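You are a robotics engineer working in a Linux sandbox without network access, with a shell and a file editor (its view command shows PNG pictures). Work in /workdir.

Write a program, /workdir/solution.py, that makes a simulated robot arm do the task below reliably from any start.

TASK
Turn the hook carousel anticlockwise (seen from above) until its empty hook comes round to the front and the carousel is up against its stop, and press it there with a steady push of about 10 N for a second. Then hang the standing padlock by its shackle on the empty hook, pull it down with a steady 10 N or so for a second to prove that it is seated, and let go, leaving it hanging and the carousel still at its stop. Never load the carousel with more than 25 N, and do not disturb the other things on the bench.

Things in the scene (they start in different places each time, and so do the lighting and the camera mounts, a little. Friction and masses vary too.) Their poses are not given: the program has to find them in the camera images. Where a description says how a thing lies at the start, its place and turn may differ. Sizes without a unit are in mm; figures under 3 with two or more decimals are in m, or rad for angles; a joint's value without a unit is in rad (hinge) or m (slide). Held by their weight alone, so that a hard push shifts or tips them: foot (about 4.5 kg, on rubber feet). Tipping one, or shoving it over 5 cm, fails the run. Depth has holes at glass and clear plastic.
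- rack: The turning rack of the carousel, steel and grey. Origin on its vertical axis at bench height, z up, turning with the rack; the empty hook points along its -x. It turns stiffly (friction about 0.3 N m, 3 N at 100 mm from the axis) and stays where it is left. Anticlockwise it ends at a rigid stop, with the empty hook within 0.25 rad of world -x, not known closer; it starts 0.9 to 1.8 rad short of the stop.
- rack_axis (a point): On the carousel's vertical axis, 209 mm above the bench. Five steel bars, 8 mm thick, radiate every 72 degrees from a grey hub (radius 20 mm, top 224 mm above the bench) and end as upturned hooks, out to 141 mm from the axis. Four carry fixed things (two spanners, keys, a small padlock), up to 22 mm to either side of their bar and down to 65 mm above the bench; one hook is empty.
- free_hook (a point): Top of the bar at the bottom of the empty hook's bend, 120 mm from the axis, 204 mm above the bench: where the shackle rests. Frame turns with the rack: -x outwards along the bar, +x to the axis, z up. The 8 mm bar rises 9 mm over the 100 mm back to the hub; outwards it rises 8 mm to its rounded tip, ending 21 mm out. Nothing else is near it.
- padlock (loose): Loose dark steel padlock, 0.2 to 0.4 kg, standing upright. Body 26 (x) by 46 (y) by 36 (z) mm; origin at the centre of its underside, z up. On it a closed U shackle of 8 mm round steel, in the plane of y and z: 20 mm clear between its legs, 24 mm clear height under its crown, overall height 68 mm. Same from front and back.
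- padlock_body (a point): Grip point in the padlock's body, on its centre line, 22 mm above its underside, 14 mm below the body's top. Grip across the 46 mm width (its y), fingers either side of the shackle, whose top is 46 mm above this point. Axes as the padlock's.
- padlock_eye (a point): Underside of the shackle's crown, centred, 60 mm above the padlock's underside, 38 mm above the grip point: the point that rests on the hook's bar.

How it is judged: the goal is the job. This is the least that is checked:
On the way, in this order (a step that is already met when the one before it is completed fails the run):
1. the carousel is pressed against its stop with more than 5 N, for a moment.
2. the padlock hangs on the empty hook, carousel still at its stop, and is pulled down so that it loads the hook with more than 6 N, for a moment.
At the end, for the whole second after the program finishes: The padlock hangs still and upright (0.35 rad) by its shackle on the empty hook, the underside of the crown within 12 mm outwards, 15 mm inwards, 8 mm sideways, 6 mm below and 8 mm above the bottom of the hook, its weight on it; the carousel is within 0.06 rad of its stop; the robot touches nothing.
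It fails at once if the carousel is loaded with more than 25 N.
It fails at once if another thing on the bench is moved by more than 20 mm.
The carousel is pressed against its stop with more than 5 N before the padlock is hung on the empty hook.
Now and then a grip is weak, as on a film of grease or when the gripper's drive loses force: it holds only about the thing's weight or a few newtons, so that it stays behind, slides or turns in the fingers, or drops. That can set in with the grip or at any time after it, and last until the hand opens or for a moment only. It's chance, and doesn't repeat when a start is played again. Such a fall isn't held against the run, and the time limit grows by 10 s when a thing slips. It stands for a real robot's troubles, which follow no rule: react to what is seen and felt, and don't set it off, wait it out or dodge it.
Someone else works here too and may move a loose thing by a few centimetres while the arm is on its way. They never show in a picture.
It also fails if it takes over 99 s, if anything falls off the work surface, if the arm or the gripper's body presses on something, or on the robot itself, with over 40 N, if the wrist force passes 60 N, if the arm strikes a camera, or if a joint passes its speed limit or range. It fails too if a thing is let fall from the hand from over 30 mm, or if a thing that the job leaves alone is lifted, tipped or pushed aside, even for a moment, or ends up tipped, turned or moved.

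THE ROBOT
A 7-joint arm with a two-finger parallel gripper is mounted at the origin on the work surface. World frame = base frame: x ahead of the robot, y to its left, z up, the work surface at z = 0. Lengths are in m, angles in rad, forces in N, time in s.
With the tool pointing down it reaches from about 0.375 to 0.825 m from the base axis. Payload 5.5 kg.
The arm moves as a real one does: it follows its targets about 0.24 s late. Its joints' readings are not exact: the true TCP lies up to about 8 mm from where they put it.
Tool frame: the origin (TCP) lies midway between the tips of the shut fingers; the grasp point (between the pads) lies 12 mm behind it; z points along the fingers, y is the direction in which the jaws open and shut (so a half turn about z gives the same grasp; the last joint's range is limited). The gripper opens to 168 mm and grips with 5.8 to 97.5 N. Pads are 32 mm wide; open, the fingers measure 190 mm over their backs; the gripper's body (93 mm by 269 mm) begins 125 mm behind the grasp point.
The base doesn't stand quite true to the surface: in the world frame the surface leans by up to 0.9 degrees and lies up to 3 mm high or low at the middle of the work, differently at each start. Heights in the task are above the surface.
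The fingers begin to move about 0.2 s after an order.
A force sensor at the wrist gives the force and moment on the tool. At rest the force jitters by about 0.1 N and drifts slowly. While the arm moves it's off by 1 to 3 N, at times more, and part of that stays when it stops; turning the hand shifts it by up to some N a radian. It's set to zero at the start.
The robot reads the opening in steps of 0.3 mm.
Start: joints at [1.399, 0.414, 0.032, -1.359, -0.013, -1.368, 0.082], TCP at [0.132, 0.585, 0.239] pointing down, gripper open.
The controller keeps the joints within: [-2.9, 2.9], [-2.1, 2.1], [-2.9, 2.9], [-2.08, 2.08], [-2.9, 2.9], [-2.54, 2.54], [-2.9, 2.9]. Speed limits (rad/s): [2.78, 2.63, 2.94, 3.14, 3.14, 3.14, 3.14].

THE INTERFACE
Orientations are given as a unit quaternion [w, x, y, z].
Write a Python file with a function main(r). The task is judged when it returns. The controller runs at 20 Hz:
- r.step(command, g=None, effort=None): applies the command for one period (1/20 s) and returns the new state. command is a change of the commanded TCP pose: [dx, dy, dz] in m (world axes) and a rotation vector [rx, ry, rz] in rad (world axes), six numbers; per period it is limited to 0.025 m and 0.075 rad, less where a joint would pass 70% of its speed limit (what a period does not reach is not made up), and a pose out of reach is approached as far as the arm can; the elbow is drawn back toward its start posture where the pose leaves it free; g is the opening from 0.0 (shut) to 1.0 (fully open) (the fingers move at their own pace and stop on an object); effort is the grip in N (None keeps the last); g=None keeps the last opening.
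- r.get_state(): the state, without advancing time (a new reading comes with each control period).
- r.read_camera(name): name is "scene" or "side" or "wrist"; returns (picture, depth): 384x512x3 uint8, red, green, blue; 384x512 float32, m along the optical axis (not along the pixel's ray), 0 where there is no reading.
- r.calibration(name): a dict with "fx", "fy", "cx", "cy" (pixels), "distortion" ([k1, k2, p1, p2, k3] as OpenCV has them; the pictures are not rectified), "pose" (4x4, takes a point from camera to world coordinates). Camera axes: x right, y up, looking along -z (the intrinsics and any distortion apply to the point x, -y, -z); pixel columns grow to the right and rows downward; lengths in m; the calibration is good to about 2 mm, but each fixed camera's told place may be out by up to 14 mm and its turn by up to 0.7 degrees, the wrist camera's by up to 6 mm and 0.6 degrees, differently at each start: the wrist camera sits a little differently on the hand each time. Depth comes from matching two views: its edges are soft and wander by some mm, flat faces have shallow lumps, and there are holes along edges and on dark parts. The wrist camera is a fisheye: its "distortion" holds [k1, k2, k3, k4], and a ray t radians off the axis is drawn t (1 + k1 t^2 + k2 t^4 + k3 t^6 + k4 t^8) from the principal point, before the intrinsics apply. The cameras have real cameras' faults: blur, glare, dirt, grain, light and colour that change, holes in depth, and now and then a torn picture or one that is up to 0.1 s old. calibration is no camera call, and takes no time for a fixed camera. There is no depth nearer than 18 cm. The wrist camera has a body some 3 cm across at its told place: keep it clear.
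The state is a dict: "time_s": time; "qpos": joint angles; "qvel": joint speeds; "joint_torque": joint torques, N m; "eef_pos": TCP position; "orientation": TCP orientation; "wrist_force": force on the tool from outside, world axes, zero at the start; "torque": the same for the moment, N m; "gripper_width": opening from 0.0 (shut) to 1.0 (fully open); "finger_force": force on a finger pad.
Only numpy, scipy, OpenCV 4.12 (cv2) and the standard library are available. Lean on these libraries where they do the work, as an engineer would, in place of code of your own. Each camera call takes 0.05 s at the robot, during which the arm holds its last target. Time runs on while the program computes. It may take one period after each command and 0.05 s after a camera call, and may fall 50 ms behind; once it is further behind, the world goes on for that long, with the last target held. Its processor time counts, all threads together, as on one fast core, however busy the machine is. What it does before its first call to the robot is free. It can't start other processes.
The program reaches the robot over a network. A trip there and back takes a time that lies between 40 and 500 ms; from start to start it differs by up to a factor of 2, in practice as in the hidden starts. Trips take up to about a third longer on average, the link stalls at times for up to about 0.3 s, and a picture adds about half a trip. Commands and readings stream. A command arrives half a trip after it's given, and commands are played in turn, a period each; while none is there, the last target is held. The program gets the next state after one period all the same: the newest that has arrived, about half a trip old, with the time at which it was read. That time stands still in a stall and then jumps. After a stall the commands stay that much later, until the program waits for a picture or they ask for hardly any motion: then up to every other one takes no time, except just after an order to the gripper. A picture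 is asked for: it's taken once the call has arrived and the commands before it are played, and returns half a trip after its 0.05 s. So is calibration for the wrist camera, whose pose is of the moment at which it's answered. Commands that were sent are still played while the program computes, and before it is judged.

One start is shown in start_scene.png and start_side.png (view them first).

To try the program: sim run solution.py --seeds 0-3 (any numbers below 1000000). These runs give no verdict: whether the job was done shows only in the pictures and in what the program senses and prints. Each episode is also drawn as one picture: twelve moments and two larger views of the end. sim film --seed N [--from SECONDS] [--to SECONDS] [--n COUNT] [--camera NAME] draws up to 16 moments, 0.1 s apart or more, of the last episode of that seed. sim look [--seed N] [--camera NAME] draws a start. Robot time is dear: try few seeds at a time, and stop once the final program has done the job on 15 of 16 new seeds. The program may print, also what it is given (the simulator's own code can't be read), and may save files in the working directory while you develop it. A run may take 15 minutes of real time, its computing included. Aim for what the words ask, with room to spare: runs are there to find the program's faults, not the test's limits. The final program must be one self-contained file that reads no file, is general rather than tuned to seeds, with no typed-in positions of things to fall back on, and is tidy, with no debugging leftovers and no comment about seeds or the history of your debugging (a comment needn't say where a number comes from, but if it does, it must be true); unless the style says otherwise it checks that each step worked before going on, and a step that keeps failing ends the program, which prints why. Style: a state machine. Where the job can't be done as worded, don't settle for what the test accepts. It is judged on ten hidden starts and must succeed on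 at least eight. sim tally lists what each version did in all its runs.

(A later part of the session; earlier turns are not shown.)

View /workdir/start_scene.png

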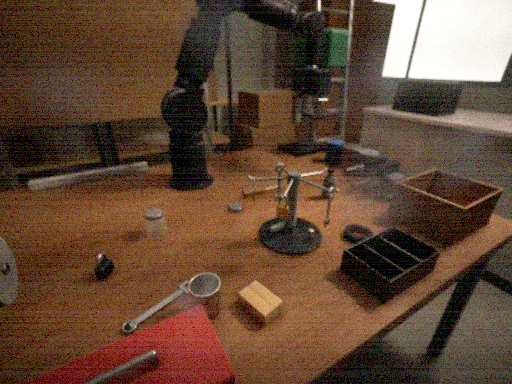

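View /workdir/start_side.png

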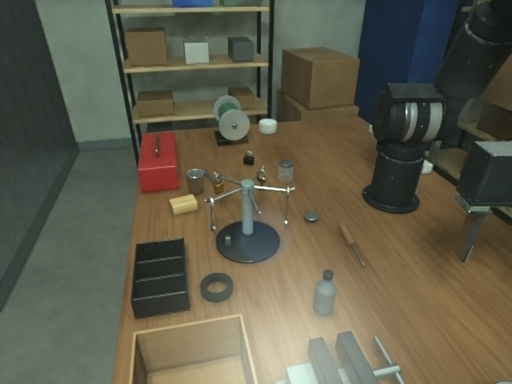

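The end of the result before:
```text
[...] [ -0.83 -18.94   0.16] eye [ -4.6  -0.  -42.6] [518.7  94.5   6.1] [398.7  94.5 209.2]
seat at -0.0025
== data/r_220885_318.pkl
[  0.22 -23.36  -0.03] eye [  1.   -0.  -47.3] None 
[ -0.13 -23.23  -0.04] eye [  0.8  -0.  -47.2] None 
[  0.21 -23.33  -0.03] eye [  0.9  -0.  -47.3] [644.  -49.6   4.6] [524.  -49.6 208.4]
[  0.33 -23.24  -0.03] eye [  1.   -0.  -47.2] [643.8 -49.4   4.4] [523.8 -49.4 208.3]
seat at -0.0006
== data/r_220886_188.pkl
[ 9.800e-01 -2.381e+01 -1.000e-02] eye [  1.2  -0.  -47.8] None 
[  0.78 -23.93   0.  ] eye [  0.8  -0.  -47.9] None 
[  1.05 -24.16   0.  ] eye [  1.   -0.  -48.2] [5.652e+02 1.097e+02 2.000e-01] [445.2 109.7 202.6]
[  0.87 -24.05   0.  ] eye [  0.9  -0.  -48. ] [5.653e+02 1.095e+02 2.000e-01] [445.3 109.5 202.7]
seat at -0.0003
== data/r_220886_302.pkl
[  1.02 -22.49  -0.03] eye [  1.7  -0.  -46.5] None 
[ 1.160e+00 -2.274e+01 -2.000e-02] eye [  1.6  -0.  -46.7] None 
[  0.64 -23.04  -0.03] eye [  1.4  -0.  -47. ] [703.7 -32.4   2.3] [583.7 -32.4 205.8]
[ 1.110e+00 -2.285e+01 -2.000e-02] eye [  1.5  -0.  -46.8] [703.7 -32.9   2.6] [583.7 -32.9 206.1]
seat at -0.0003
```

```bash
cd /workdir; cat > off5.py <<'E'
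from off2 import *
rows=[]
for f in ('data/r_220885_211.pkl','data/r_220885_318.pkl'):
    o=load(f);ks=[k-1 for i,k,s in o['marks'] if s.startswith('held')]
    a,b=[o['pics'][k][1] for k in ks];c=lambda x:cv2.resize(x[170:225,225:300],None,fx=8,fy=8,interpolation=0)
    d=cv2.applyColorMap(np.clip(128+(b[1]-a[1])*25000,0,255).astype(np.uint8),cv2.COLORMAP_TURBO);d[(a[1]==0)|(b[1]==0)]=0
    rows.append(np.hstack([c(a[0][...,::-1]),c(b[0][...,::-1]),c(d)]))
cv2.imwrite('m.png',np.vstack(rows))
E
python3 off5.py
```

View /workdir/m.png

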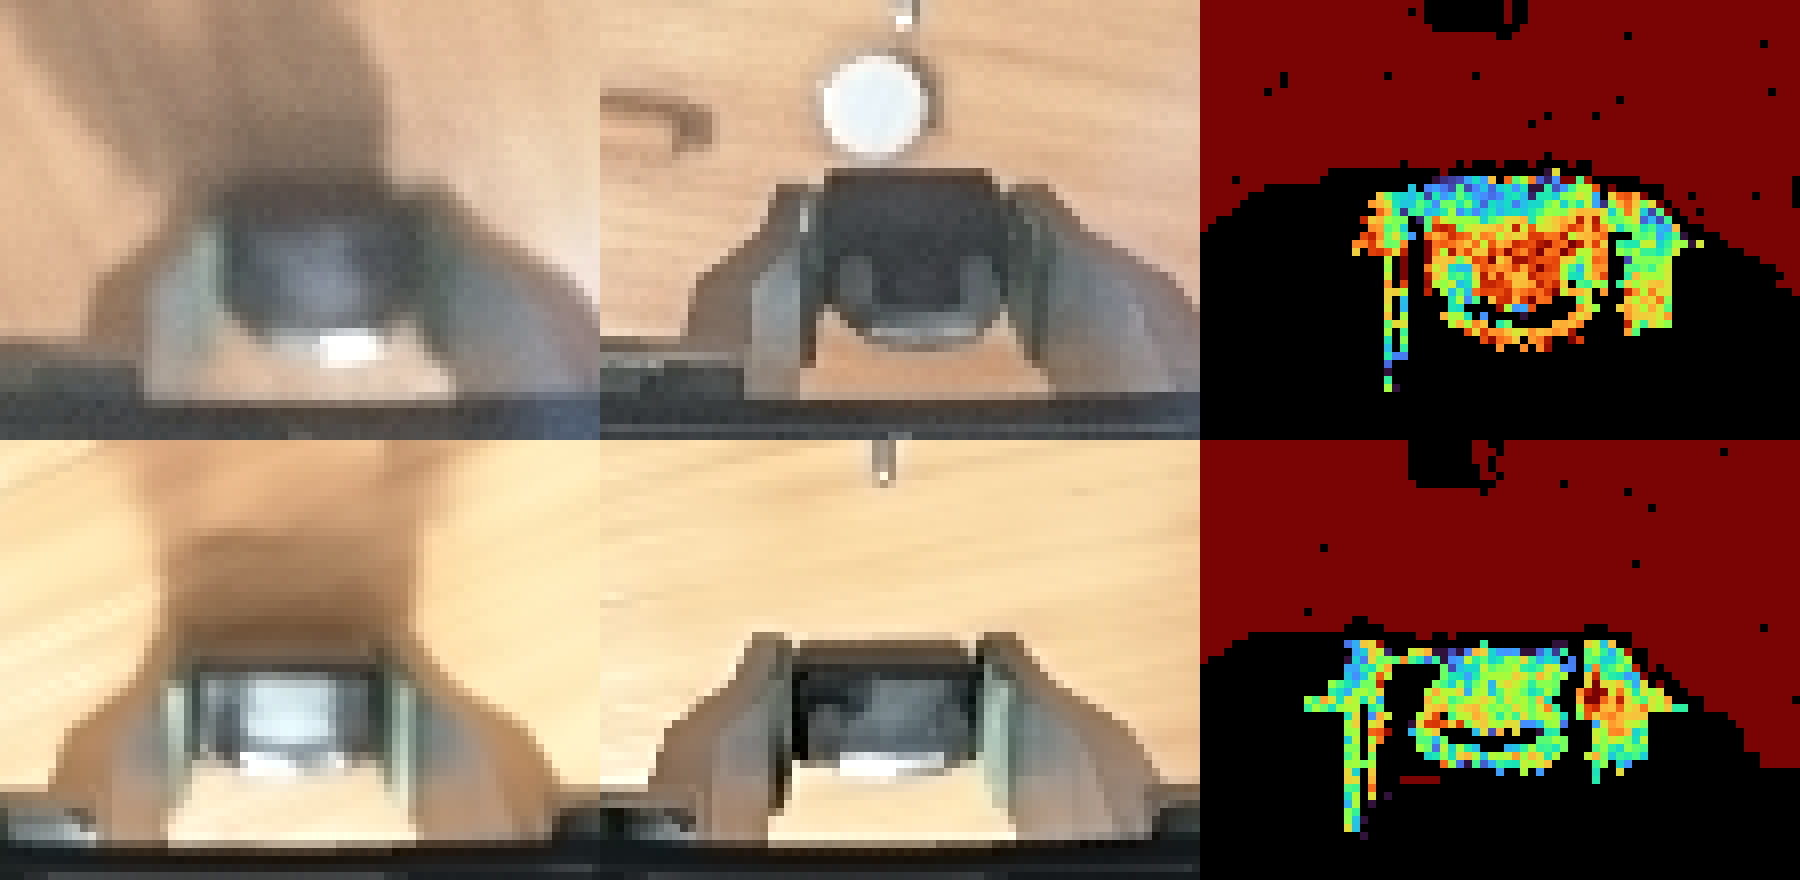

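```bash
cd /workdir; python3 - <<'E'
s=open('solution.py').read()
def sub(a,b):
    global s
    assert s.count(a)==1,(a,s.count(a));s=s.replace(a,b)
def rep(a,b,new):
    global s
    i=s.index(a);j=s.index(b,i);s=s[:i]+new+s[j:]
rep("    def press_stop(self)","        arm.step(opening=self.PUSH_OPENING + 0.010)\n        self.leave_bar()",'''    def press_stop(self):
        """The arm stands still and the finger, free of the joints' friction, makes the push: it
        closes up to its force limit and is then eased back to the force wanted."""
        arm = self.arm
        arm.wait(0.5)
        arm.settle()
        opening = arm.opening
        while self.finger_push() < PUSH_FORCE and opening > 0.008:
            opening -= 0.02 * DT
            arm.advance(opening=opening)
        arm.wait(0.2)
        opening = arm.opening + 0.0002

        def trim(error):
            nonlocal opening
            opening -= 1e-5 * error
            arm.advance(opening=opening)

        force = arm.hold_force(self.finger_push, PUSH_FORCE, 1.4, trim)
''')
sub('''    raised = (view.heights > 0.016) & (view.heights < 0.16) & (reach > 0.25) & (reach < 0.85) & ~rack.hides(view)
''','''    in_reach = (reach > 0.25) & (reach < 0.85) & (view.points[:, 0] > 0.15)
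    raised = in_reach & (view.heights > 0.016) & (view.heights < 0.16) & ~rack.hides(view)
''')
sub("min(self.candidates, default=(np.inf,))[0] > 2:","min(self.candidates, default=(np.inf,))[0] > 2.3:")
sub("(0.180, 0.157), (0.153, 0.157), (0.134, 0.157), (0.118, 0.149)","(0.180, 0.1565), (0.152, 0.1565), (0.134, 0.1565), (0.118, 0.148)")
sub("2 * turn[1]) / 1.1","2 * turn[1]) / 1.3")
sub("def travel(self, goal, speed=0.35","def travel(self, goal, speed=0.4")
open('solution.py','w').write(s)
E
cat > patch.py <<'E'
_pull=Job.pull_padlock
def pull_padlock(self):
    if not hasattr(self,'did'):
        self.did=1; print('INJECT weak grip'); self.arm.step(effort=5.8)
        global PULL_FORCE
        PULL_FORCE=15.0
        try: return _pull(self)
        except StepFailed: raise
        finally: PULL_FORCE=10.0
    return _pull(self)
Job.pull_padlock=pull_padlock
E
sed -i 's/PULL_FORCE=15.0/PULL_FORCE=13.0/' patch.py; sim run rec.py --seeds 9
```

```text
seed 9: ran (62.3 s)
  peaks (forces smoothed over 0.04 s; joint_speed as a share of its limit): {'wrist_N': 12.51, 'joint_speed': 0.38}
  printed:
    /workdir/data/r_221017_211.pkl
      0.0 s  calibrate
      0.0 s  locate_carousel
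      0.0 s  find_empty_hook
    rack [0.5189 0.0956 0.0055] [5.898 0.872 2.128 3.385 4.642] [55 87  0 24 48] [ True  True  True  True  True]
      4.5 s  straddle_bar
      8.6 s  turn_to_stop
     15.1 s  press_stop
             pressed with 9.7 N
     22.1 s  check_stop
    rack [0.5187 0.0948 0.0056] [5.805 0.778 2.035 3.292 4.548] [52 67 58  0 59] [ True  True  True  True  True]
    hangs 0 0
    [[0.65, 0.518, -0.286], [0.869, 0.528, -0.281], [0.945, 0.53, -0.285], [3.458, 0.733, -0.176]]
     23.6 s  find_padlock
    lockfit 86 [np.float64(2.0)] [ 0.5313 -0.2967  0.0064] [0. 0. 1.] [-0.99  0.16  0.  ]
     26.5 s  grasp_padlock
    grasp [1.   4.55 0.16] True 0.03188088945108244
    lockfit 227 [np.float64(1.0)] [ 0.5276 -0.2953  0.0036] [0. 0. 1.] [-0.96  0.27  0.  ]
     32.7 s  lift_padlock
    held 429 [-0.0019 -0.0239  0.1571] [-0.002  -0.0216  0.1597] 0.98
     34.5 s  carry_padlock
     38.0 s  aim_at_hook
    rack [0.5185 0.0949 0.0062] [5.806 0.779 2.036 3.292 4.549] [55 80 59  0 57] [ True  True  True  True  True]
    held 421 [-0.002  -0.0216  0.1597] [-0.0021 -0.0217  0.1523] 0.96
     39.4 s  thread_shackle
     47.6 s  pull_padlock
    INJECT weak grip
    seat at -0.0025
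             pulled with 11.9 N [-0.30997368  0.21734748 15.49077075]
     55.7 s  release_padlock
     57.4 s  check_result
    rack [0.5187 0.095  0.0055] [5.805 0.779 2.035 3.292 4.548] [52 67 50 90 64] [ True  True  True  True  True]
    hangs 24 38
    Done: the padlock hangs on the empty hook, with the carousel at its stop.
seed 9 drawn, picture: /workdir/pics/film_16_9.png
1 run
```

```bash
cd /workdir; python3 - <<'E'
from plot import *
o=load('data/r_221017_211.pkl');t=o['time_s']
k=(t>15)&(t<22);print(np.c_[t[k],o['gripper_width'][k]*168,2*o['finger_force'][k],[ (l[1] or 0)*168 for l,kk in zip(o['log'],k) if kk],o['wrist_force'][k],(o['cmd']-o['eef_pos'])[k]*1000][::4].round(1))
E
cat > patch.py <<'E'
_pull=Job.pull_padlock
def pull_padlock(self):
    if not hasattr(self,'did'):
        self.did=1; print('INJECT loose grip'); self.arm.step(opening=0.047)
    return _pull(self)
Job.pull_padlock=pull_padlock
E
sim run rec.py --seeds 12
```

```text
[[15.  34.   7.5  0.   1.7  8.1 -3.   1.3 -3.8 -0.5]
 [15.2 34.  10.6  0.  -1.2 10.  -4.6 -0.2  1.1 -0.5]
 [15.4 39.6  0.   0.  -0.3 -0.6 -0.7 -0.2  1.5 -0.6]
 [15.6 44.   0.   0.  -0.6 -0.1  0.2 -0.2  1.  -0.7]
 [15.8 44.   0.   0.  -0.5 -0.6 -0.2 -0.5 -0.1 -0.6]
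 [16.  44.   0.  41.  -0.4 -0.5 -0.  -0.5 -0.4 -0.5]
 [16.2 43.1  0.  37.  -0.3 -0.5 -0.2 -0.5 -0.5 -0.5]
 [16.4 39.3  0.  33.  -0.4 -0.3 -0.2 -0.5 -0.3 -0.5]
 [16.6 35.2  0.  29.  -0.3 -0.3 -0.2 -0.6 -0.3 -0.5]
 [16.8 31.5  2.7 25.  -0.8  1.8 -0.1 -0.5 -0.4 -0.5]
 [17.  29.6 11.6  0.  -2.  11.  -1.6 -0.5 -0.9 -0.5]
 [17.2 29.6 11.6 29.8 -2.  11.  -1.6 -0.5 -0.9 -0.6]
 [17.4 29.6 11.6 29.9 -1.9 11.  -1.5 -0.5 -1.  -0.5]
 [17.6 29.9  6.7 29.8 -0.6  6.2 -1.8 -0.5 -0.9 -0.5]
 [17.8 29.9  6.2 29.7 -0.9  5.7 -1.7 -0.5 -0.9 -0.5]
 [18.  29.9  7.1 29.6 -1.   6.5 -1.9 -0.5 -0.9 -0.5]
 [18.2 29.9  8.6 29.5 -1.2  7.9 -1.6 -0.5 -1.  -0.6]
 [18.4 29.6  9.9 29.4 -1.3  9.5 -2.  -0.5 -1.  -0.5]
 [18.6 29.6 10.5 29.4 -1.5  9.9 -1.9 -0.5 -1.  -0.5]
 [18.8 29.6  7.9 29.4 -1.   7.5 -1.8 -0.4 -1.1 -0.5]
 [19.  29.6  7.7 29.3 -1.   7.3 -1.8 -0.4 -1.1 -0.5]
 [19.2 29.6  7.9 29.2 -0.9  7.5 -1.8 -0.5 -1.1 -0.5]
 [19.4 29.3  8.9 29.1 -0.7  8.4 -2.1 -0.4 -1.1 -0.5]
 [19.6 29.3 10.1 29.1 -0.6  9.8 -2.5 -0.4 -1.1 -0.5]
 [19.8 29.3 10.1 29.1 -2.1  9.6 -1.5 -0.5 -1.2 -0.5]
 [20.  29.3  9.9 29.1 -2.4  9.  -0.4 -0.5 -1.2 -0.5]
 [20.2 29.3  9.7 29.1 -2.2  8.8 -0.4 -0.5 -1.2 -0.5]
 [20.4 29.3  9.5 29.1 -2.1  8.9 -0.4 -0.5 -1.2 -0.5]
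 [20.6 29.3  9.4 29.1 -2.1  8.7 -0.4 -0.5 -1.2 -0.5]
 [20.8 29.3  9.3 29.1 -2.2  8.5 -0.6 -0.4 -1.2 -0.5]
 [21.  29.3  9.3  0.  -2.1  8.6 -0.6 -0.6 -0.3 -0.5]
 [21.2 29.6  1.3  0.  -0.7  0.5 -0.9 -1.7  6.9 -0.5]
 [21.4 43.7  0.   0.  -0.3 -0.6 -0.  -1.7  9.2  1.6]
 [21.6 44.   0.   0.  -0.7 -0.  -1.4  0.2  3.7 26.1]
 [21.8 44.   0.   0.  -0.6  0.2  1.   0.8  0.9 40.6]]
seed 12: ran (71.57 s, 0.06 s of it while the program computed)
  peaks (forces smoothed over 0.04 s; joint_speed as a share of its limit): {'wrist_N': 13.82, 'joint_speed': 0.41}
  printed:
    /workdir/data/r_221109_616.pkl
      0.0 s  calibrate
      0.0 s  locate_carousel
      0.0 s  find_empty_hook
    rack [ 0.5378 -0.0221  0.0048] [0.238 1.495 2.751 4.008 5.265] [32  0 33 26 77] [ True  True  True  True  True]
      4.6 s  straddle_bar
      9.2 s  turn_to_stop
     14.2 s  press_stop
             pressed with 10.7 N
     18.8 s  check_stop
    rack [ 0.5378 -0.0214  0.005 ] [0.465 1.722 2.979 4.235 5.492] [65 62  0 55 48] [ True  True  True  True  True]
    hangs 0 0
    [[0.446, 0.454, 0.369], [0.985, 0.458, 0.355], [2.01, 0.457, 0.357], [3.131, 0.453, 0.371]]
     20.3 s  find_padlock
    lockfit 84 [np.float64(1.8)] [ 4.557e-01  3.714e-01 -1.000e-04] [0. 0. 1.] [-0.01  1.    0.  ]
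     22.8 s  grasp_padlock
    grasp [1.   0.01 0.16] True 0.01926063505378777
    lockfit 231 [np.float64(1.1)] [ 0.4546  0.3703 -0.0017] [0. 0. 1.] [-0.01  1.    0.  ]
     27.9 s  lift_padlock
    held 429 [-0.0019 -0.0239  0.1571] [-0.0023 -0.0229  0.1759] 0.95
     29.8 s  carry_padlock
     33.0 s  aim_at_hook
    rack [ 0.5379 -0.0207  0.0055] [0.465 1.722 2.979 4.235 5.492] [82 60  0 62 63] [ True  True  True  True  True]
    held 396 [-0.0023 -0.0229  0.1759] [-0.0023 -0.0229  0.167 ] 0.96
     34.3 s  thread_shackle
     42.5 s  pull_padlock
    INJECT loose grip
    seat at 0.0046
             failed: no steady pull; the grip may be sliding
     50.9 s  let_hang
    rack [ 0.5378 -0.0212  0.005 ] [0.468 1.724 2.981 4.238 5.494] [72 58 93 60 51] [ True  True  True  True  True]
    hangs 40 35
     54.0 s  regrip_on_hook
    held 183 [-0.0018 -0.0239  0.15  ] [ 0.0007 -0.0228  0.1768] 0.99
     58.3 s  pull_padlock
    seat at -0.0006
             pulled with 9.5 N [ 0.40705366 -1.11981964 12.32683208]
     64.9 s  release_padlock
     66.7 s  check_result
    rack [ 0.5375 -0.021   0.005 ] [0.467 1.724 2.98  4.237 5.494] [68 61 97 60 50] [ True  True  True  True  True]
    hangs 26 33
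    Done: the padlock hangs on the empty hook, with the carousel at its stop.
seed 12 drawn, picture: /workdir/pics/film_17_12.png
1 run
```

```bash
cd /workdir; sed -i 's/opening = arm.opening + 0.0002/opening = arm.opening/' solution.py; cat > patch.py <<'E'
_carry=Job.carry_padlock
def carry_padlock(self):
    if not hasattr(self,'did'):
        self.did=1; t0=self.arm.time; gl=self.grip_lost
        def g():
            if self.did==1 and self.arm.time>t0+1.7:
                self.did=2; print('INJECT drop',self.arm.pose[:3,3]); self.arm.step(opening=0.056)
            return gl()
        self.grip_lost=g
    return _carry(self)
Job.carry_padlock=carry_padlock
E
sim run rec.py --seeds 13
```

```text
seed 13: ran (68.13 s, 0.99 s of it while the program computed)
  peaks (forces smoothed over 0.04 s; joint_speed as a share of its limit): {'wrist_N': 14.31, 'joint_speed': 0.42}; upsets: ['foot was moved 32 mm at 6.1 s']
  printed:
    /workdir/data/r_221209_162.pkl
      0.0 s  calibrate
      0.0 s  locate_carousel
      0.0 s  find_empty_hook
    rack [ 0.6136 -0.045   0.004 ] [0.035 1.292 2.549 3.805 5.062] [38  0 37 24 71] [ True  True  True  True  True]
      4.8 s  straddle_bar
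      9.4 s  turn_to_stop
     17.6 s  press_stop
             pressed with 9.5 N
     22.9 s  check_stop
    rack [ 0.5966 -0.0713  0.0042] [0.51  1.767 3.023 4.28  5.537] [66 60  0 58 38] [ True  True  True  True  True]
             failed: the hook is not where it was pressed
     24.4 s  straddle_bar
     27.6 s  turn_to_stop
     28.5 s  press_stop
             pressed with 9.0 N
     38.5 s  check_stop
    rack [ 0.5965 -0.0716  0.0045] [0.508 1.764 3.021 4.278 5.534] [66 58  0 64 48] [ True  True  True  True  True]
    hangs 0 0
    [[1.176, 0.596, 0.344], [1.237, 0.588, 0.356], [1.33, 0.593, 0.345], [2.906, 0.536, -0.178], [3.026, 0.614, 0.038]]
     39.9 s  find_padlock
    lockfit 85 [np.float64(2.0)] [0.5954 0.3572 0.006 ] [0. 0. 1.] [-0.95 -0.32  0.  ]
     42.5 s  grasp_padlock
    grasp [ 1.   -4.38  0.  ] True 0.03128979072263676
    lockfit 181 [np.float64(1.0)] [0.5924 0.3572 0.0036] [0. 0. 1.] [-0.97 -0.22  0.  ]
     48.6 s  lift_padlock
    held 367 [ 0.    -0.024 -0.   ] [ 0.0003 -0.0217  0.0121] 0.94
     50.4 s  carry_padlock
    INJECT drop [0.57155605 0.31312263 0.26565959]
             failed: the padlock slipped out of the fingers
     52.5 s  find_fallen
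    [[1.828, 0.641, 0.216], [2.744, 0.553, 0.031]]
     55.2 s  find_padlock
    lockfit 138 [np.float64(5.5), np.float64(1.8), np.float64(5.3)] [0.6302 0.2263 0.018 ] [ 0.74 -0.67  0.  ] [0.67 0.74 0.  ]
     57.6 s  grasp_padlock
    grasp [ 1.   -0.73  0.31] False 0.013962505587534507
    lockfit 294 [np.float64(5.6), np.float64(1.1), np.float64(5.3)] [0.6255 0.2241 0.0146] [ 0.77 -0.64  0.  ] [0.64 0.77 0.  ]
     64.4 s  lift_padlock
    held 525 [ 0.014  -0.0078 -1.2566] [ 0.0137 -0.0054 -1.2528] 0.95
     66.3 s  put_down
             failed: no room to set the padlock down
     66.3 s  put_down
             failed: no room to set the padlock down
     66.3 s  put_down
             failed: no room to set the padlock down
     66.3 s  put_down
    Giving up, put_down keeps failing: no room to set the padlock down.
seed 13 drawn, picture: /workdir/pics/film_18_13.png
1 run
```

View /workdir/pics/film_18_13.png

```bash
cd /workdir; cat > replay.py <<'E'
"""Replays a record through solution.Job (valid as long as the program takes the same path)."""
import pickle,numpy as np,solution as S
class Rep:
    def __init__(s,f): s.o=pickle.load(open(f,'rb'));s.i=s.k=0
    def get_state(s): return s.o['s0']
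    def step(s,*a): s.i+=1;return s.o['log'][s.i-1][3]
    def calibration(s,n): return s.o['cal'][n]
    def read_camera(s,n): s.k+=1;return s.o['pics'][s.k-1][1]
E
cat > t1.py <<'E'
from replay import *
import viz,cv2,copy
exec(open('patch.py').read(),S.__dict__)
S.print=lambda *a:None
j=S.Job(Rep('data/r_221209_162.pkl'));j.run()
print(j.hold,j.home)
pickle.dump(dict(hold=j.hold,home=j.home,rack=j.rack,clutter=j.clutter,hook=j.hook,lock=j.lock),open('st13.pkl','wb'))
ob=j.obstacles(j.home);im=viz.top(ob,np.ones(len(ob),bool),.1,1.1,-.2,.9,.0012,dot=4)
cv2.circle(im,(int((j.home[0]-.1)/.0012),int((.9-j.home[1])/.0012)),10,(255,255,255),2);cv2.imwrite('m.png',im)
for turn in np.linspace(-2.4,2.4,13):
    yaw=S.bearing(j.home)+turn
    for lean in(.32,.8,-.8):
        h=S.frame(j.home+[0,0,.018],S.hand_down(yaw,lean));r=S.backed_off(h,.09)
        print(round(turn,1),lean,round(S.hand_clearance(h,.086,ob),3),[int(S.reachable(x)) for x in(h,r,S.at_height(r,.265))],end=' | ')
    print()
E
python3 t1.py
```

View /workdir/m.png

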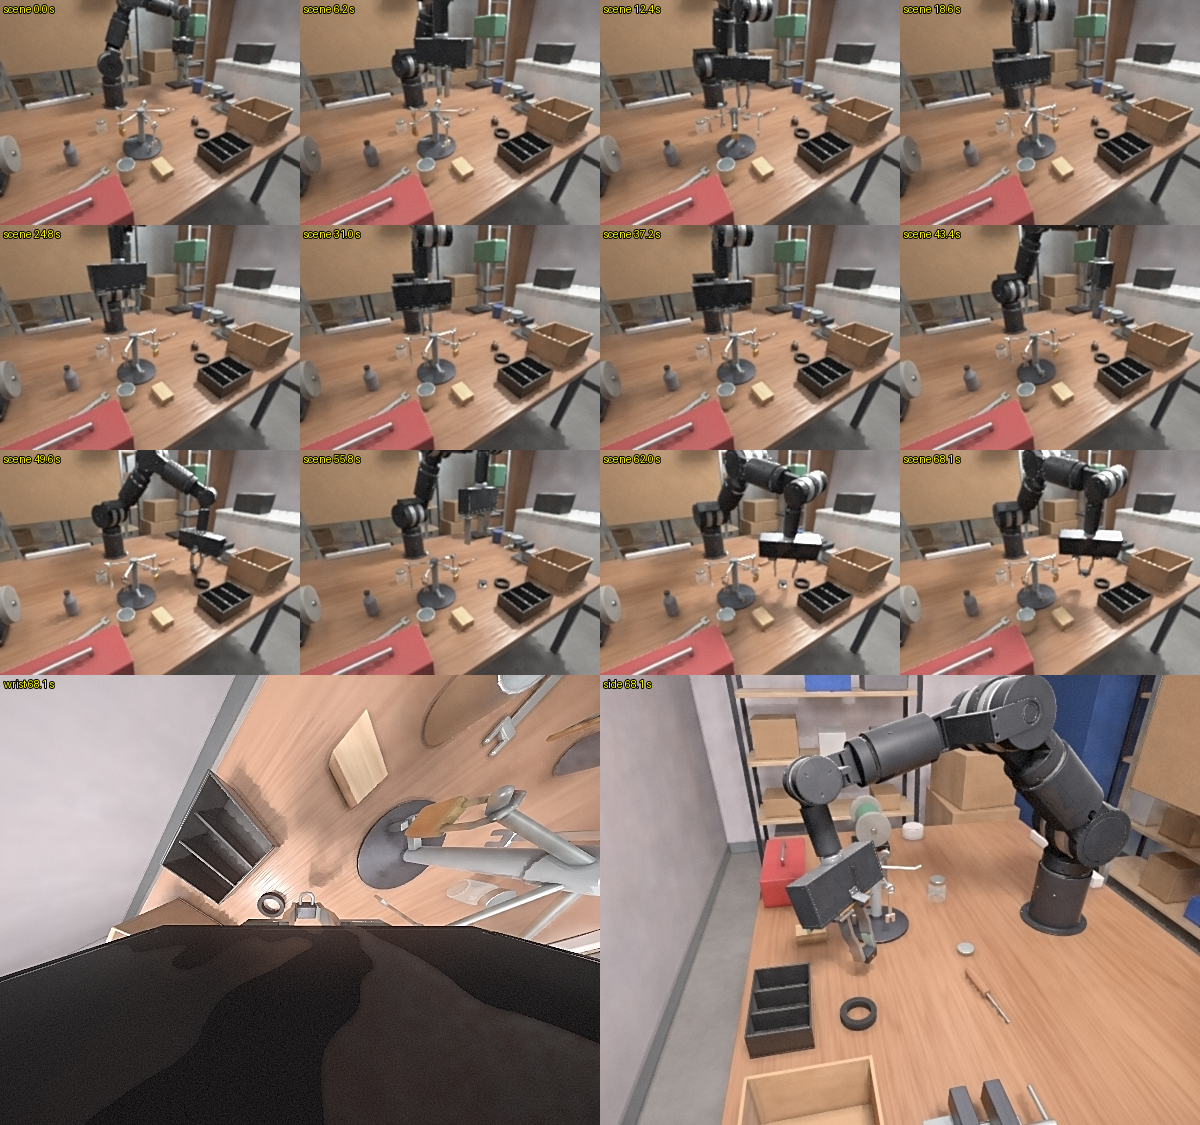

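```text
Hold(across=1, x=np.float64(0.013673966063268062), z=np.float64(-0.005350068801583534), pitch=np.float64(-1.2528149573458667)) [0.59535359 0.35724724 0.00599228]
-2.4 0.32 0.02 [1, 1, 1] | -2.4 0.8 -0.017 [1, 1, 1] | -2.4 -0.8 -0.012 [0, 0, 0] | 
-2.0 0.32 0.019 [1, 1, 1] | -2.0 0.8 -0.019 [1, 1, 1] | -2.0 -0.8 -0.017 [1, 0, 0] | 
-1.6 0.32 0.031 [1, 1, 1] | -1.6 0.8 0.021 [1, 1, 1] | -1.6 -0.8 0.026 [1, 1, 1] | 
-1.2 0.32 0.013 [1, 1, 1] | -1.2 0.8 0.011 [1, 0, 0] | -1.2 -0.8 0.026 [1, 1, 1] | 
-0.8 0.32 0.016 [1, 1, 0] | -0.8 0.8 0.014 [0, 0, 0] | -0.8 -0.8 0.012 [0, 0, 1] | 
-0.4 0.32 0.023 [1, 1, 0] | -0.4 0.8 0.006 [0, 0, 0] | -0.4 -0.8 0.013 [0, 0, 0] | 
0.0 0.32 0.017 [1, 0, 0] | 0.0 0.8 -0.012 [0, 0, 0] | 0.0 -0.8 0.012 [0, 0, 0] | 
0.4 0.32 0.014 [1, 1, 0] | 0.4 0.8 -0.02 [0, 0, 0] | 0.4 -0.8 0.021 [0, 0, 1] | 
0.8 0.32 0.02 [1, 1, 0] | 0.8 0.8 -0.02 [0, 0, 0] | 0.8 -0.8 -0.003 [1, 1, 1] | 
1.2 0.32 0.025 [1, 1, 1] | 1.2 0.8 -0.008 [1, 0, 0] | 1.2 -0.8 -0.001 [1, 1, 1] | 
1.6 0.32 0.032 [1, 1, 1] | 1.6 0.8 0.009 [1, 1, 1] | 1.6 -0.8 0.023 [1, 1, 1] | 
2.0 0.32 0.02 [1, 1, 1] | 2.0 0.8 0.025 [1, 1, 1] | 2.0 -0.8 0.009 [0, 0, 0] | 
2.4 0.32 0.014 [1, 1, 1] | 2.4 0.8 0.01 [0, 0, 1] | 2.4 -0.8 0.016 [0, 0, 0] |
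```

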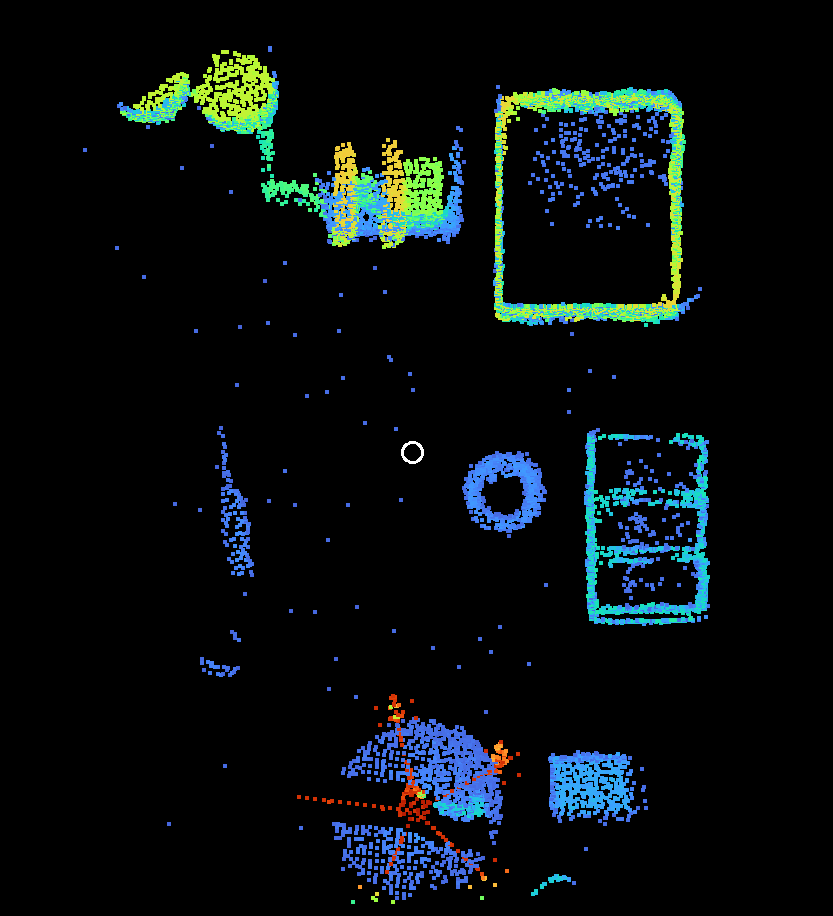

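```bash
cd /workdir; python3 - <<'E'
from plot import *
np.set_printoptions(suppress=True,linewidth=150)
o=load('data/r_221209_162.pkl');t=o['time_s']
k=(t>27.6)&(t<38);print(np.c_[t[k],o['gripper_width'][k]*168,2*o['finger_force'][k],[ (l[1] or 0)*168 for l,kk in zip(o['log'],k) if kk],o['wrist_force'][k],(o['cmd']-o['eef_pos'])[k]*1000][::5].round(1))
E
sim film --seed 13 --from 51.9 --to 53.4 --n 8 --camera side
```

```text
[[ 27.6  34.    0.    0.    0.8   0.3  -0.   -0.5  -2.4  -0.9]
 [ 27.9  34.    0.    0.    0.6   1.3   0.4  -1.3 -10.   -0.6]
 [ 28.2  34.    0.    0.   -0.1  -0.8  -0.4   0.1  -6.7  -0.1]
 [ 28.4  34.   10.6   0.    3.8  10.8   2.5   1.1  -4.    0.2]
 [ 28.6  39.   11.8   0.    5.8  11.7   3.2   0.9   2.6   0.2]
 [ 28.9  43.7   0.    0.    0.6   0.2  -0.    0.9   2.1   0.3]
 [ 29.2  44.    0.    0.    0.4   0.2  -0.1   0.5   0.8   0.1]
 [ 29.4  44.    0.   39.    0.4   0.2  -0.4  -0.2   0.4  -0.2]
 [ 29.6  40.    0.   34.    0.3   0.2  -0.5  -0.4  -0.2  -0.2]
 [ 29.9  34.9   0.   29.    0.6   0.3  -0.3  -0.5  -0.5  -0.2]
 [ 30.2  30.5  11.6   0.    0.7  12.1   3.3  -0.7  -1.4  -0.1]
 [ 30.4  30.2  11.6  30.2   0.6  11.9   4.2  -0.7  -1.6  -0.1]
 [ 30.6  30.2  10.1  30.3   0.3  10.2   4.   -0.7  -1.6  -0.1]
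 [ 30.9  30.5   7.2  30.3  -0.3   7.3   3.6  -0.7  -1.6  -0.1]
 [ 31.2  30.5   6.2  30.1  -0.3   6.2   3.6  -0.7  -1.7  -0.1]
 [ 31.4  30.2   5.9  30.   -0.8   6.2   3.7  -0.7  -1.8  -0.1]
 [ 31.6  29.9   5.1  29.7  -1.1   5.3   4.2  -0.8  -1.9  -0. ]
 [ 31.9  29.9   5.1  29.5  -1.3   5.4   3.8  -0.8  -2.   -0. ]
 [ 32.2  29.6   5.3  29.2  -0.3   5.6   4.   -0.8  -2.1  -0. ]
 [ 32.4  29.3   5.6  29.   -0.6   5.9   4.7  -0.8  -2.2   0. ]
 [ 32.6  29.3   6.   28.8  -1.2   6.4   5.2  -0.8  -2.3  -0. ]
 [ 32.9  28.9   6.3  28.6  -1.    6.6   5.2  -0.9  -2.4   0. ]
 [ 33.2  28.6   6.6  28.4  -1.5   7.2   5.5  -0.9  -2.5   0. ]
 [ 33.4  28.6   6.8  28.3  -0.7   7.1   5.3  -0.9  -2.6   0. ]
 [ 33.6  28.3   7.1  28.1  -0.9   7.4   5.8  -0.9  -2.7   0. ]
 [ 33.9  28.3   7.4  28.   -1.    7.8   6.4  -0.9  -2.7   0. ]
 [ 34.2  28.    7.6  27.8  -1.4   8.1   6.8  -0.9  -2.8   0. ]
 [ 34.4  28.    7.9  27.7  -1.5   8.3   7.1  -0.9  -2.8   0. ]
 [ 34.6  27.7   8.   27.6  -1.1   8.4   6.2  -1.   -2.9   0. ]
 [ 34.9  27.7   8.1  27.5  -1.5   8.6   6.7  -1.   -3.    0. ]
 [ 35.2  27.7   8.3  27.4  -1.8   9.    6.9  -1.   -3.    0.1]
 [ 35.4  27.7   8.5  27.3  -2.1   9.    7.2  -1.   -3.    0.1]
 [ 35.6  27.4   8.5  27.3  -0.9   8.9   6.7  -1.   -3.1   0.1]
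 [ 35.9  27.4   8.7  27.2  -1.2   9.3   7.   -1.   -3.1   0. ]
 [ 36.2  27.4   8.8  27.1  -1.3   9.2   7.3  -1.   -3.1   0.1]
 [ 36.4  27.4   8.9  27.1  -1.1   9.6   7.7  -1.   -3.2   0.1]
 [ 36.6  27.1   9.   27.   -1.5   9.8   7.5  -1.   -3.2   0.1]
 [ 36.9  27.1   9.1  27.   -1.3   9.7   7.7  -1.   -3.2   0.1]
 [ 37.2  27.1   9.2  26.9  -1.3   9.7   7.6  -1.   -3.2   0.1]
 [ 37.4  27.1   9.3   0.   -1.7  10.    7.7  -0.9  -2.3   0.1]
 [ 37.6  37.1   0.    0.    0.7   0.2  -0.2   0.1   7.6  -0. ]
 [ 37.9  44.    0.    0.    0.2  -0.2  -0.1  -1.1   4.5  11.9]]
picture: /workdir/pics/part_0_13.png
```

View /workdir/pics/part_0_13.png

```bash
cd /workdir; cp solution.py v3.py; python3 - <<'E'
s=open('solution.py').read()
def sub(a,b):
    global s
    assert s.count(a)==1,(a,s.count(a));s=s.replace(a,b)
def rep(a,b,new):
    global s
    i=s.index(a);j=s.index(b,i);s=s[:i]+new+s[j:]
sub('''        arm.wait(0.2)
        opening = arm.opening
''','''        arm.step(opening=opening - 0.006)
        arm.wait(0.7)
        opening = arm.opening - 0.0001
''')
sub("PUSH_FORCE, 1.4, trim","PUSH_FORCE, 1.8, trim")
sub('''    wrist = box_distance(local, [0.01, 0, -0.37], [0.075, 0.075, 0.15])
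''','''    wrist = np.minimum(box_distance(local, [0.01, 0, -0.3], [0.075, 0.075, 0.08]),
                       box_distance(local, [0, 0, -0.45], [0.085, 0.125, 0.08]))
''')
rep("    def clutter(self)","class Camera:",'''    def standing_out(self):
        """Which points belong to things on the bench, leaving out specks, smeared edges and fingers."""
        raised = np.zeros_like(self.valid)
        raised[self.valid] = self.heights > 0.008
        smooth = ndimage.morphological_gradient(self.depth, size=3) < 0.04
        return (ndimage.binary_opening(raised, np.ones((2, 2))) & smooth)[self.valid] & self.not_fingers()


''')
sub('''def hand_clearance(''','''def thinned(points, cell):
    return points[np.unique(np.floor(points / cell) @ [1, 1e3, 1e6], return_index=True)[1]]


def hand_clearance(''')
sub('''        """Points on the column, the bars, and whatever may hang on all hooks but the empty one."""''',
'''        """Points on foot, column and bars, and on whatever may hang on all hooks but the empty one."""
        foot = [self.point(angle, r, z) for angle in np.arange(0, 2 * np.pi, 0.1)
                for r, z in ((FOOT_RADIUS, 0.010), (0.075, 0.016))]''')
sub('''        return np.array([self.point(angle, r, z) + side * heading(angle + np.pi / 2)
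                         for k, angle in enumerate(self.angles)
                         for r, side, z in bar + column + ([] if k == self.index(empty) else load)])
''','''        return np.array(foot + [self.point(angle, r, z) + side * heading(angle + np.pi / 2)
                                for k, angle in enumerate(self.angles)
                                for r, side, z in bar + column + ([] if k == self.index(empty) else load)])
''')
sub('''        self.clutter = np.empty((0, 3))
''','''        self.clutter = np.empty((0, 3))     # points on the other things
        self.bare_bench = np.empty((0, 3))  # points where the bench has been seen
''')
sub("        self.home = None         # where it first stood, which is known to be free\n","")
sub('''        if self.home is None:
            self.home = self.lock[:3, 3]
''','')
rep("    def survey(self","    def find_empty_hook",'''    def measure_rack(self, retry):
        """Measures the carousel from where the hand is, and follows the empty hook."""
        self.arm.settle()
        for _ in range(3):
            view = self.wrist.view()
            rack = fit_rack(view, self.hub_guess)
            if rack:
                break
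        else:
            raise StepFailed("no carousel under the wrist camera", retry)
        if self.hook is not None:
            hook = rack.angles[rack.index(self.hook)]
            if self.stop is not None and np.linalg.norm(rack.base - self.rack.base) > 0.008:
                self.stop += hook - self.hook  # the whole carousel has been moved
            self.hook = hook
        self.rack, self.hub_guess = rack, rack.base[:2]
        print("rack", rack.base.round(4), rack.angles.round(3), rack.loads, rack.seen)
        return view

    def survey(self, side, retry, distance=0.16):
        """Measures the carousel from above, standing off towards the bearing `side`."""
        self.arm.travel(overhead(self.hub_guess + distance * heading(side)[:2], side - np.pi))
        return self.measure_rack(retry)

    def map_bench(self, view):
        near = np.linalg.norm(view.points, axis=1) < 1.2
        things = view.points[near & view.standing_out() & ~self.rack.hides(view)]
        self.clutter = thinned(np.vstack([things, self.clutter]), 0.008)
        bench = view.points[near & (np.abs(view.heights) < 0.003)]
        self.bare_bench = thinned(np.vstack([bench, self.bare_bench]), 0.015)

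''')
sub("        self.lookouts = [0.38 * heading(angle) for angle in (-0.7, 0.7)]\n","        self.lookouts = [0.44 * heading(angle) for angle in (-0.7, 0.7)]\n")
rep("        arm.travel(self.astride(self.hook, 0.235))","    def turn_to_stop",'''        aimed = self.astride(self.hook, 0.245)
        arm.travel(aimed)
        self.measure_rack(self.locate_carousel if self.stop is None else self.check_stop)
        above = self.astride(self.hook, 0.235)
        if np.linalg.norm((above - aimed)[:2, 3]) > 0.007:
            raise StepFailed("the carousel has been moved", self.straddle_bar)
        guard = arm.force_guard(6.0)
        arm.move(above)
        if not (arm.move(self.astride(self.hook), 0.05, guard) and arm.settle()) or guard():
            raise StepFailed("the fingers met something above the bar", self.straddle_bar)
        return self.turn_to_stop

''')
sub('''            self.leave_bar()
            self.survey(np.pi, self.straddle_bar)
''','''            self.leave_bar()
''')
sub('''            self.survey(np.pi, self.straddle_bar)
            raise StepFailed("no steady''','''            raise StepFailed("no steady''')
sub("        self.clutter = view.clutter()\n","        self.map_bench(view)\n")
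sub('''        elsewhere = np.linalg.norm(self.clutter[:, :2] - spot[:2], axis=1) > 0.08
        self.clutter = np.vstack([self.clutter[elsewhere], view.clutter()])
''','''        self.clutter = self.clutter[np.linalg.norm(self.clutter[:, :2] - spot[:2], axis=1) > 0.08]
        self.map_bench(view)
''')
sub('''        return points[np.linalg.norm(points - spot, axis=1) < 0.55]
''','''        distance = np.linalg.norm(points - spot, axis=1)
        return points[(distance < 0.2) | ((distance < 0.55) & (points[:, 2] > spot[2] + 0.04))]
''')
rep("        ready = backed_off(hand, self.APPROACH)\n        way","    def holding(",'''        ready = backed_off(hand, self.APPROACH)
        gap = hand_clearance(hand, opening, obstacles)
        if gap <= 0 or not all(map(reachable, (hand, ready, at_height(ready, TRAVEL_HEIGHT)))):
            return -1.0
        way = [backed_off(hand, back) for back in np.linspace(0, self.APPROACH, 4)[1:]]
        way += [at_height(ready, z) for z in np.arange(ready[2, 3] + 0.04, TRAVEL_HEIGHT, 0.04)]
        return min(gap, *(hand_clearance(pose, opening, obstacles) for pose in way))

''')
rep("        for must_hang, margin in","    def grasp_padlock",'''
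        @cache
        def room(k):
            return self.room_for(plans[k][1], plans[k][2].clear_opening, obstacles)

        @cache
        def hangs(k):
            return self.can_hang(plans[k][2])

        for must_hang, margin, k in product((True, False), (0.016, 0.008), range(len(plans))):
            if (not must_hang or hangs(k)) and room(k) > margin:
                print("grasp", np.round(plans[k][3], 2), must_hang, room(k))
                return plans[k][3]
        return None

''')
sub("from itertools import product","from functools import cache\nfrom itertools import product")
sub("np.radians(range(-54, 55, 9))","np.linspace(-MOST_LEAN, MOST_LEAN, 13)")
sub("TRAVEL_HEIGHT = 0.265\n","TRAVEL_HEIGHT = 0.265\nMOST_LEAN = 0.94\n")
sub("        self.arm.wait(2.0)  # for any swing to die down\n","        self.arm.wait(min(2.0, TIME_LIMIT - 2 - self.arm.time))  # for any swing to die down\n")
sub("DT = 0.05\n","DT = 0.05\nTIME_LIMIT = 99.0\n")
rep("    def plan_placing(self)","def main(r)",'''    def free_spots(self):
        """Places that have been seen to be bare and well clear of everything, nearest first."""
        bench, things = (KDTree(points[:, :2]) for points in (self.bare_bench, self.clutter))
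        spots = []
        for radius, angle in product((0.42, 0.48, 0.54, 0.60), np.arange(-1.1, 1.11, 0.1)):
            xy = radius * heading(angle)[:2]
            seen = bench.query_ball_point(xy, 0.04)
            if len(seen) > 15 and things.query(xy)[0] > 0.08 and np.linalg.norm(xy - self.hub_guess) > 0.29:
                spots.append(np.r_[xy, np.median(self.bare_bench[seen, 2])])
        return sorted(spots, key=lambda spot: np.linalg.norm(spot - self.arm.target[:3, 3]))

    def plan_placing(self):
        """Hand pose that sets the padlock down: upright if the hand can lean that far, else lying
        where the next grip can lean all the way towards its shackle."""
        hold, spots = self.hold, self.free_spots()[:12]
        corners = np.array(list(product((-0.5, 0.5), (-0.5, 0.5), (0, 1)))) * LOCK_BODY
        leans = {True: hold.pitch, False: hold.pitch - np.sign(hold.pitch) * np.pi / 2}
        for upright, spot in product(leans, spots):
            if abs(leans[upright]) > MOST_LEAN + 0.2:
                continue
            obstacles, lean = self.obstacles(spot), np.clip(leans[upright], -MOST_LEAN, MOST_LEAN)
            for yaw in bearing(spot) + np.array(sorted(np.linspace(-2.4, 2.4, 13), key=abs)):
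                hand = frame(rotation=hand_down(yaw, lean))
                body = apply(hand @ hold.pose, corners)
                hand = shifted(hand, spot - [*body[:, :2].mean(axis=0), body[:, 2].min()])
                next_grip = self.grip_pose(hand @ hold.pose, yaw + np.pi * (hold.pitch < 0), -MOST_LEAN)
                if all(self.room_for(pose, hold.clear_opening, obstacles) > 0.02
                       for pose in ([hand] if upright else [next_grip, hand])):
                    print("place", upright, round(lean, 2), round(yaw, 2), spot.round(3))
                    return hand
        return None

    def put_down(self):
        """Sets the padlock down, to take it again with a better grip."""
        arm, hand = self.arm, self.plan_placing()
        if hand is None:
            self.look_down_at(0.5 * heading(np.copysign(0.7, arm.target[1, 3])))
            raise StepFailed("no room to set the padlock down", self.put_down)
        above = shifted(hand, 0.010 * UP)
        if not (arm.travel(backed_off(above, self.APPROACH), 0.25, self.grip_lost)
                and arm.move(above, 0.12, self.grip_lost)):
            raise self.slipped_out()
        arm.settle()
        arm.creep(-0.02 * UP, 0.005, arm.force_guard(2.0))
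        arm.step(shifted(arm.target, 0.002 * UP))
        arm.open_to(self.hold.clear_opening)
        arm.move(backed_off(above, self.APPROACH), speed=0.15)
        self.postures, placed = POSTURES, hand @ self.hold.pose
        arm.settle()
        self.lock = fit_resting_lock(self.wrist.view(), self.rack, placed[:3, 3], self.postures)
        return self.grasp_padlock if self.lock is not None else self.look_again(placed[:3, 3])


''')
sub("from scipy.spatial.transform","from scipy.spatial import KDTree\nfrom scipy.spatial.transform")
open('solution.py','w').write(s)
E
cat > t2.py <<'E'
import pickle,time,numpy as np,solution as S,types
from off2 import view,load
st=pickle.load(open('st13.pkl','rb'));o=load('data/r_221209_162.pkl')
j=S.Job.__new__(S.Job);j.__dict__.update(st);j.hub_guess=j.rack.base[:2];j.clutter=np.empty((0,3));j.bare_bench=np.empty((0,3))
j.arm=types.SimpleNamespace(target=S.frame([.63,.22,.1]))
for i,k,s in o['marks']:
    if s.startswith('[[') or (s.startswith('lockfit 85')):
        v,H=view(o,k-1);v.hand=H;t=time.process_time();j.map_bench(v);print('map',time.process_time()-t)
j.clutter=j.clutter[(S.lock_distance(j.lock,j.clutter)>.018)&(np.linalg.norm(j.clutter-st['home'],axis=1)>.07)]
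t=time.process_time();print(j.plan_grasp(),time.process_time()-t)
print(np.round(j.free_spots(),2))
for p in(-1.25,1.25,1.57,-1.57,1.0,-1.0,.5):
    j.hold=S.Hold(1,-.012*np.sin(p),-.012-.012*np.cos(p),p);t=time.process_time();h=j.plan_placing();print(p,time.process_time()-t)
    if h is not None:
        j.lock=h@j.hold.pose;t=time.process_time();j.plan_grasp();print('   ',time.process_time()-t)
E
python3 t2.py
```

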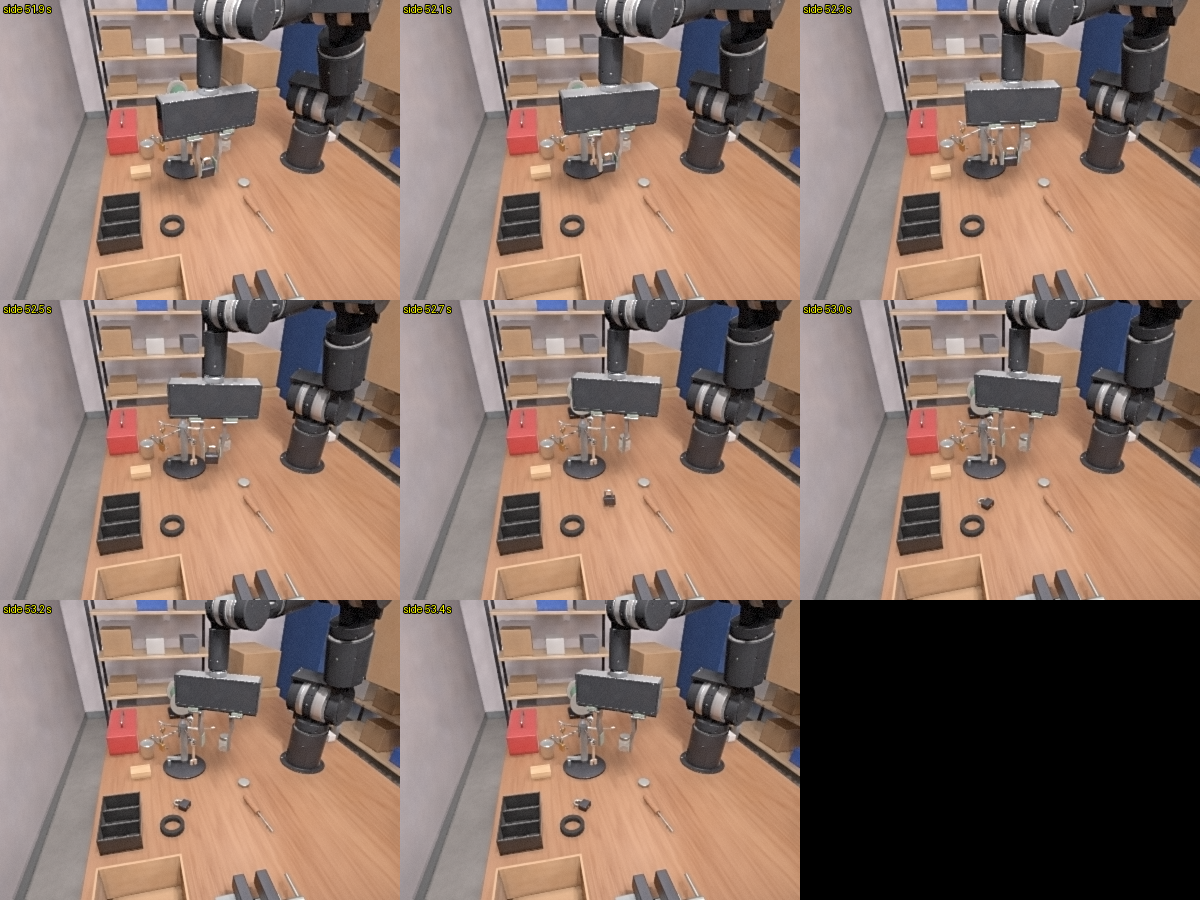

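```text
map 0.01657493100000007
map 0.017762385000000158
map 0.018010440000000072
grasp [ 1.   -0.69  0.31] False 0.011770985303219968
(1, np.float64(-0.6913150895915497), np.float64(0.31333333333333324)) 0.11910096299999995
[[ 0.55  0.23  0.01]
 [ 0.53  0.29  0.01]
 [ 0.5   0.21  0.  ]
 [ 0.5   0.34  0.01]
 [ 0.46  0.39  0.01]
 [ 0.42  0.43  0.01]
 [ 0.37  0.47  0.01]
 [ 0.32  0.5   0.  ]
 [ 0.37 -0.31  0.  ]
 [ 0.41 -0.35  0.01]
 [ 0.46 -0.39  0.01]
 [ 0.38 -0.39  0.01]
 [ 0.42 -0.43  0.01]
 [ 0.34 -0.42  0.  ]
 [ 0.37 -0.47  0.01]
 [ 0.29 -0.45  0.  ]]
place False 0.32 -0.7 [0.373 0.47  0.005]
-1.25 0.38743824399999993
grasp [ 1.    2.44 -0.94] True 0.0384757893247294
    0.022886525999999963
place False -0.32 2.4 [0.418 0.43  0.006]
1.25 0.4250463400000002
grasp [ 1.   -3.88 -0.94] True 0.02971779851852982
    0.01516888500000002
place False -0.0 2.4 [0.418 0.43  0.006]
1.57 0.38666330700000007
grasp [ 1.   -3.88 -0.94] True 0.02971779851852982
    0.028343753999999777
place False 0.0 -0.7 [0.373 0.47  0.005]
-1.57 0.4687552199999998
grasp [ 1.    2.44 -0.94] True 0.03847578932472939
    0.019276924999999778
place True 0.94 1.6 [0.553 0.234 0.006]
1.0 0.042621158000000214
grasp [ 1.   -4.68  0.  ] True 0.06651714907243549
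    0.03513953300000017
place True -0.94 2.4 [0.418 0.43  0.006]
-1.0 0.37155082100000003
grasp [ 1.   -0.74  0.  ] True 0.05760995148595704
    0.0256597890000001
place True 0.5 1.2 [0.553 0.234 0.006]
0.5 0.05134573400000031
grasp [1.  1.2 0. ] True 0.07701688830064052
    0.023924506999999817
```

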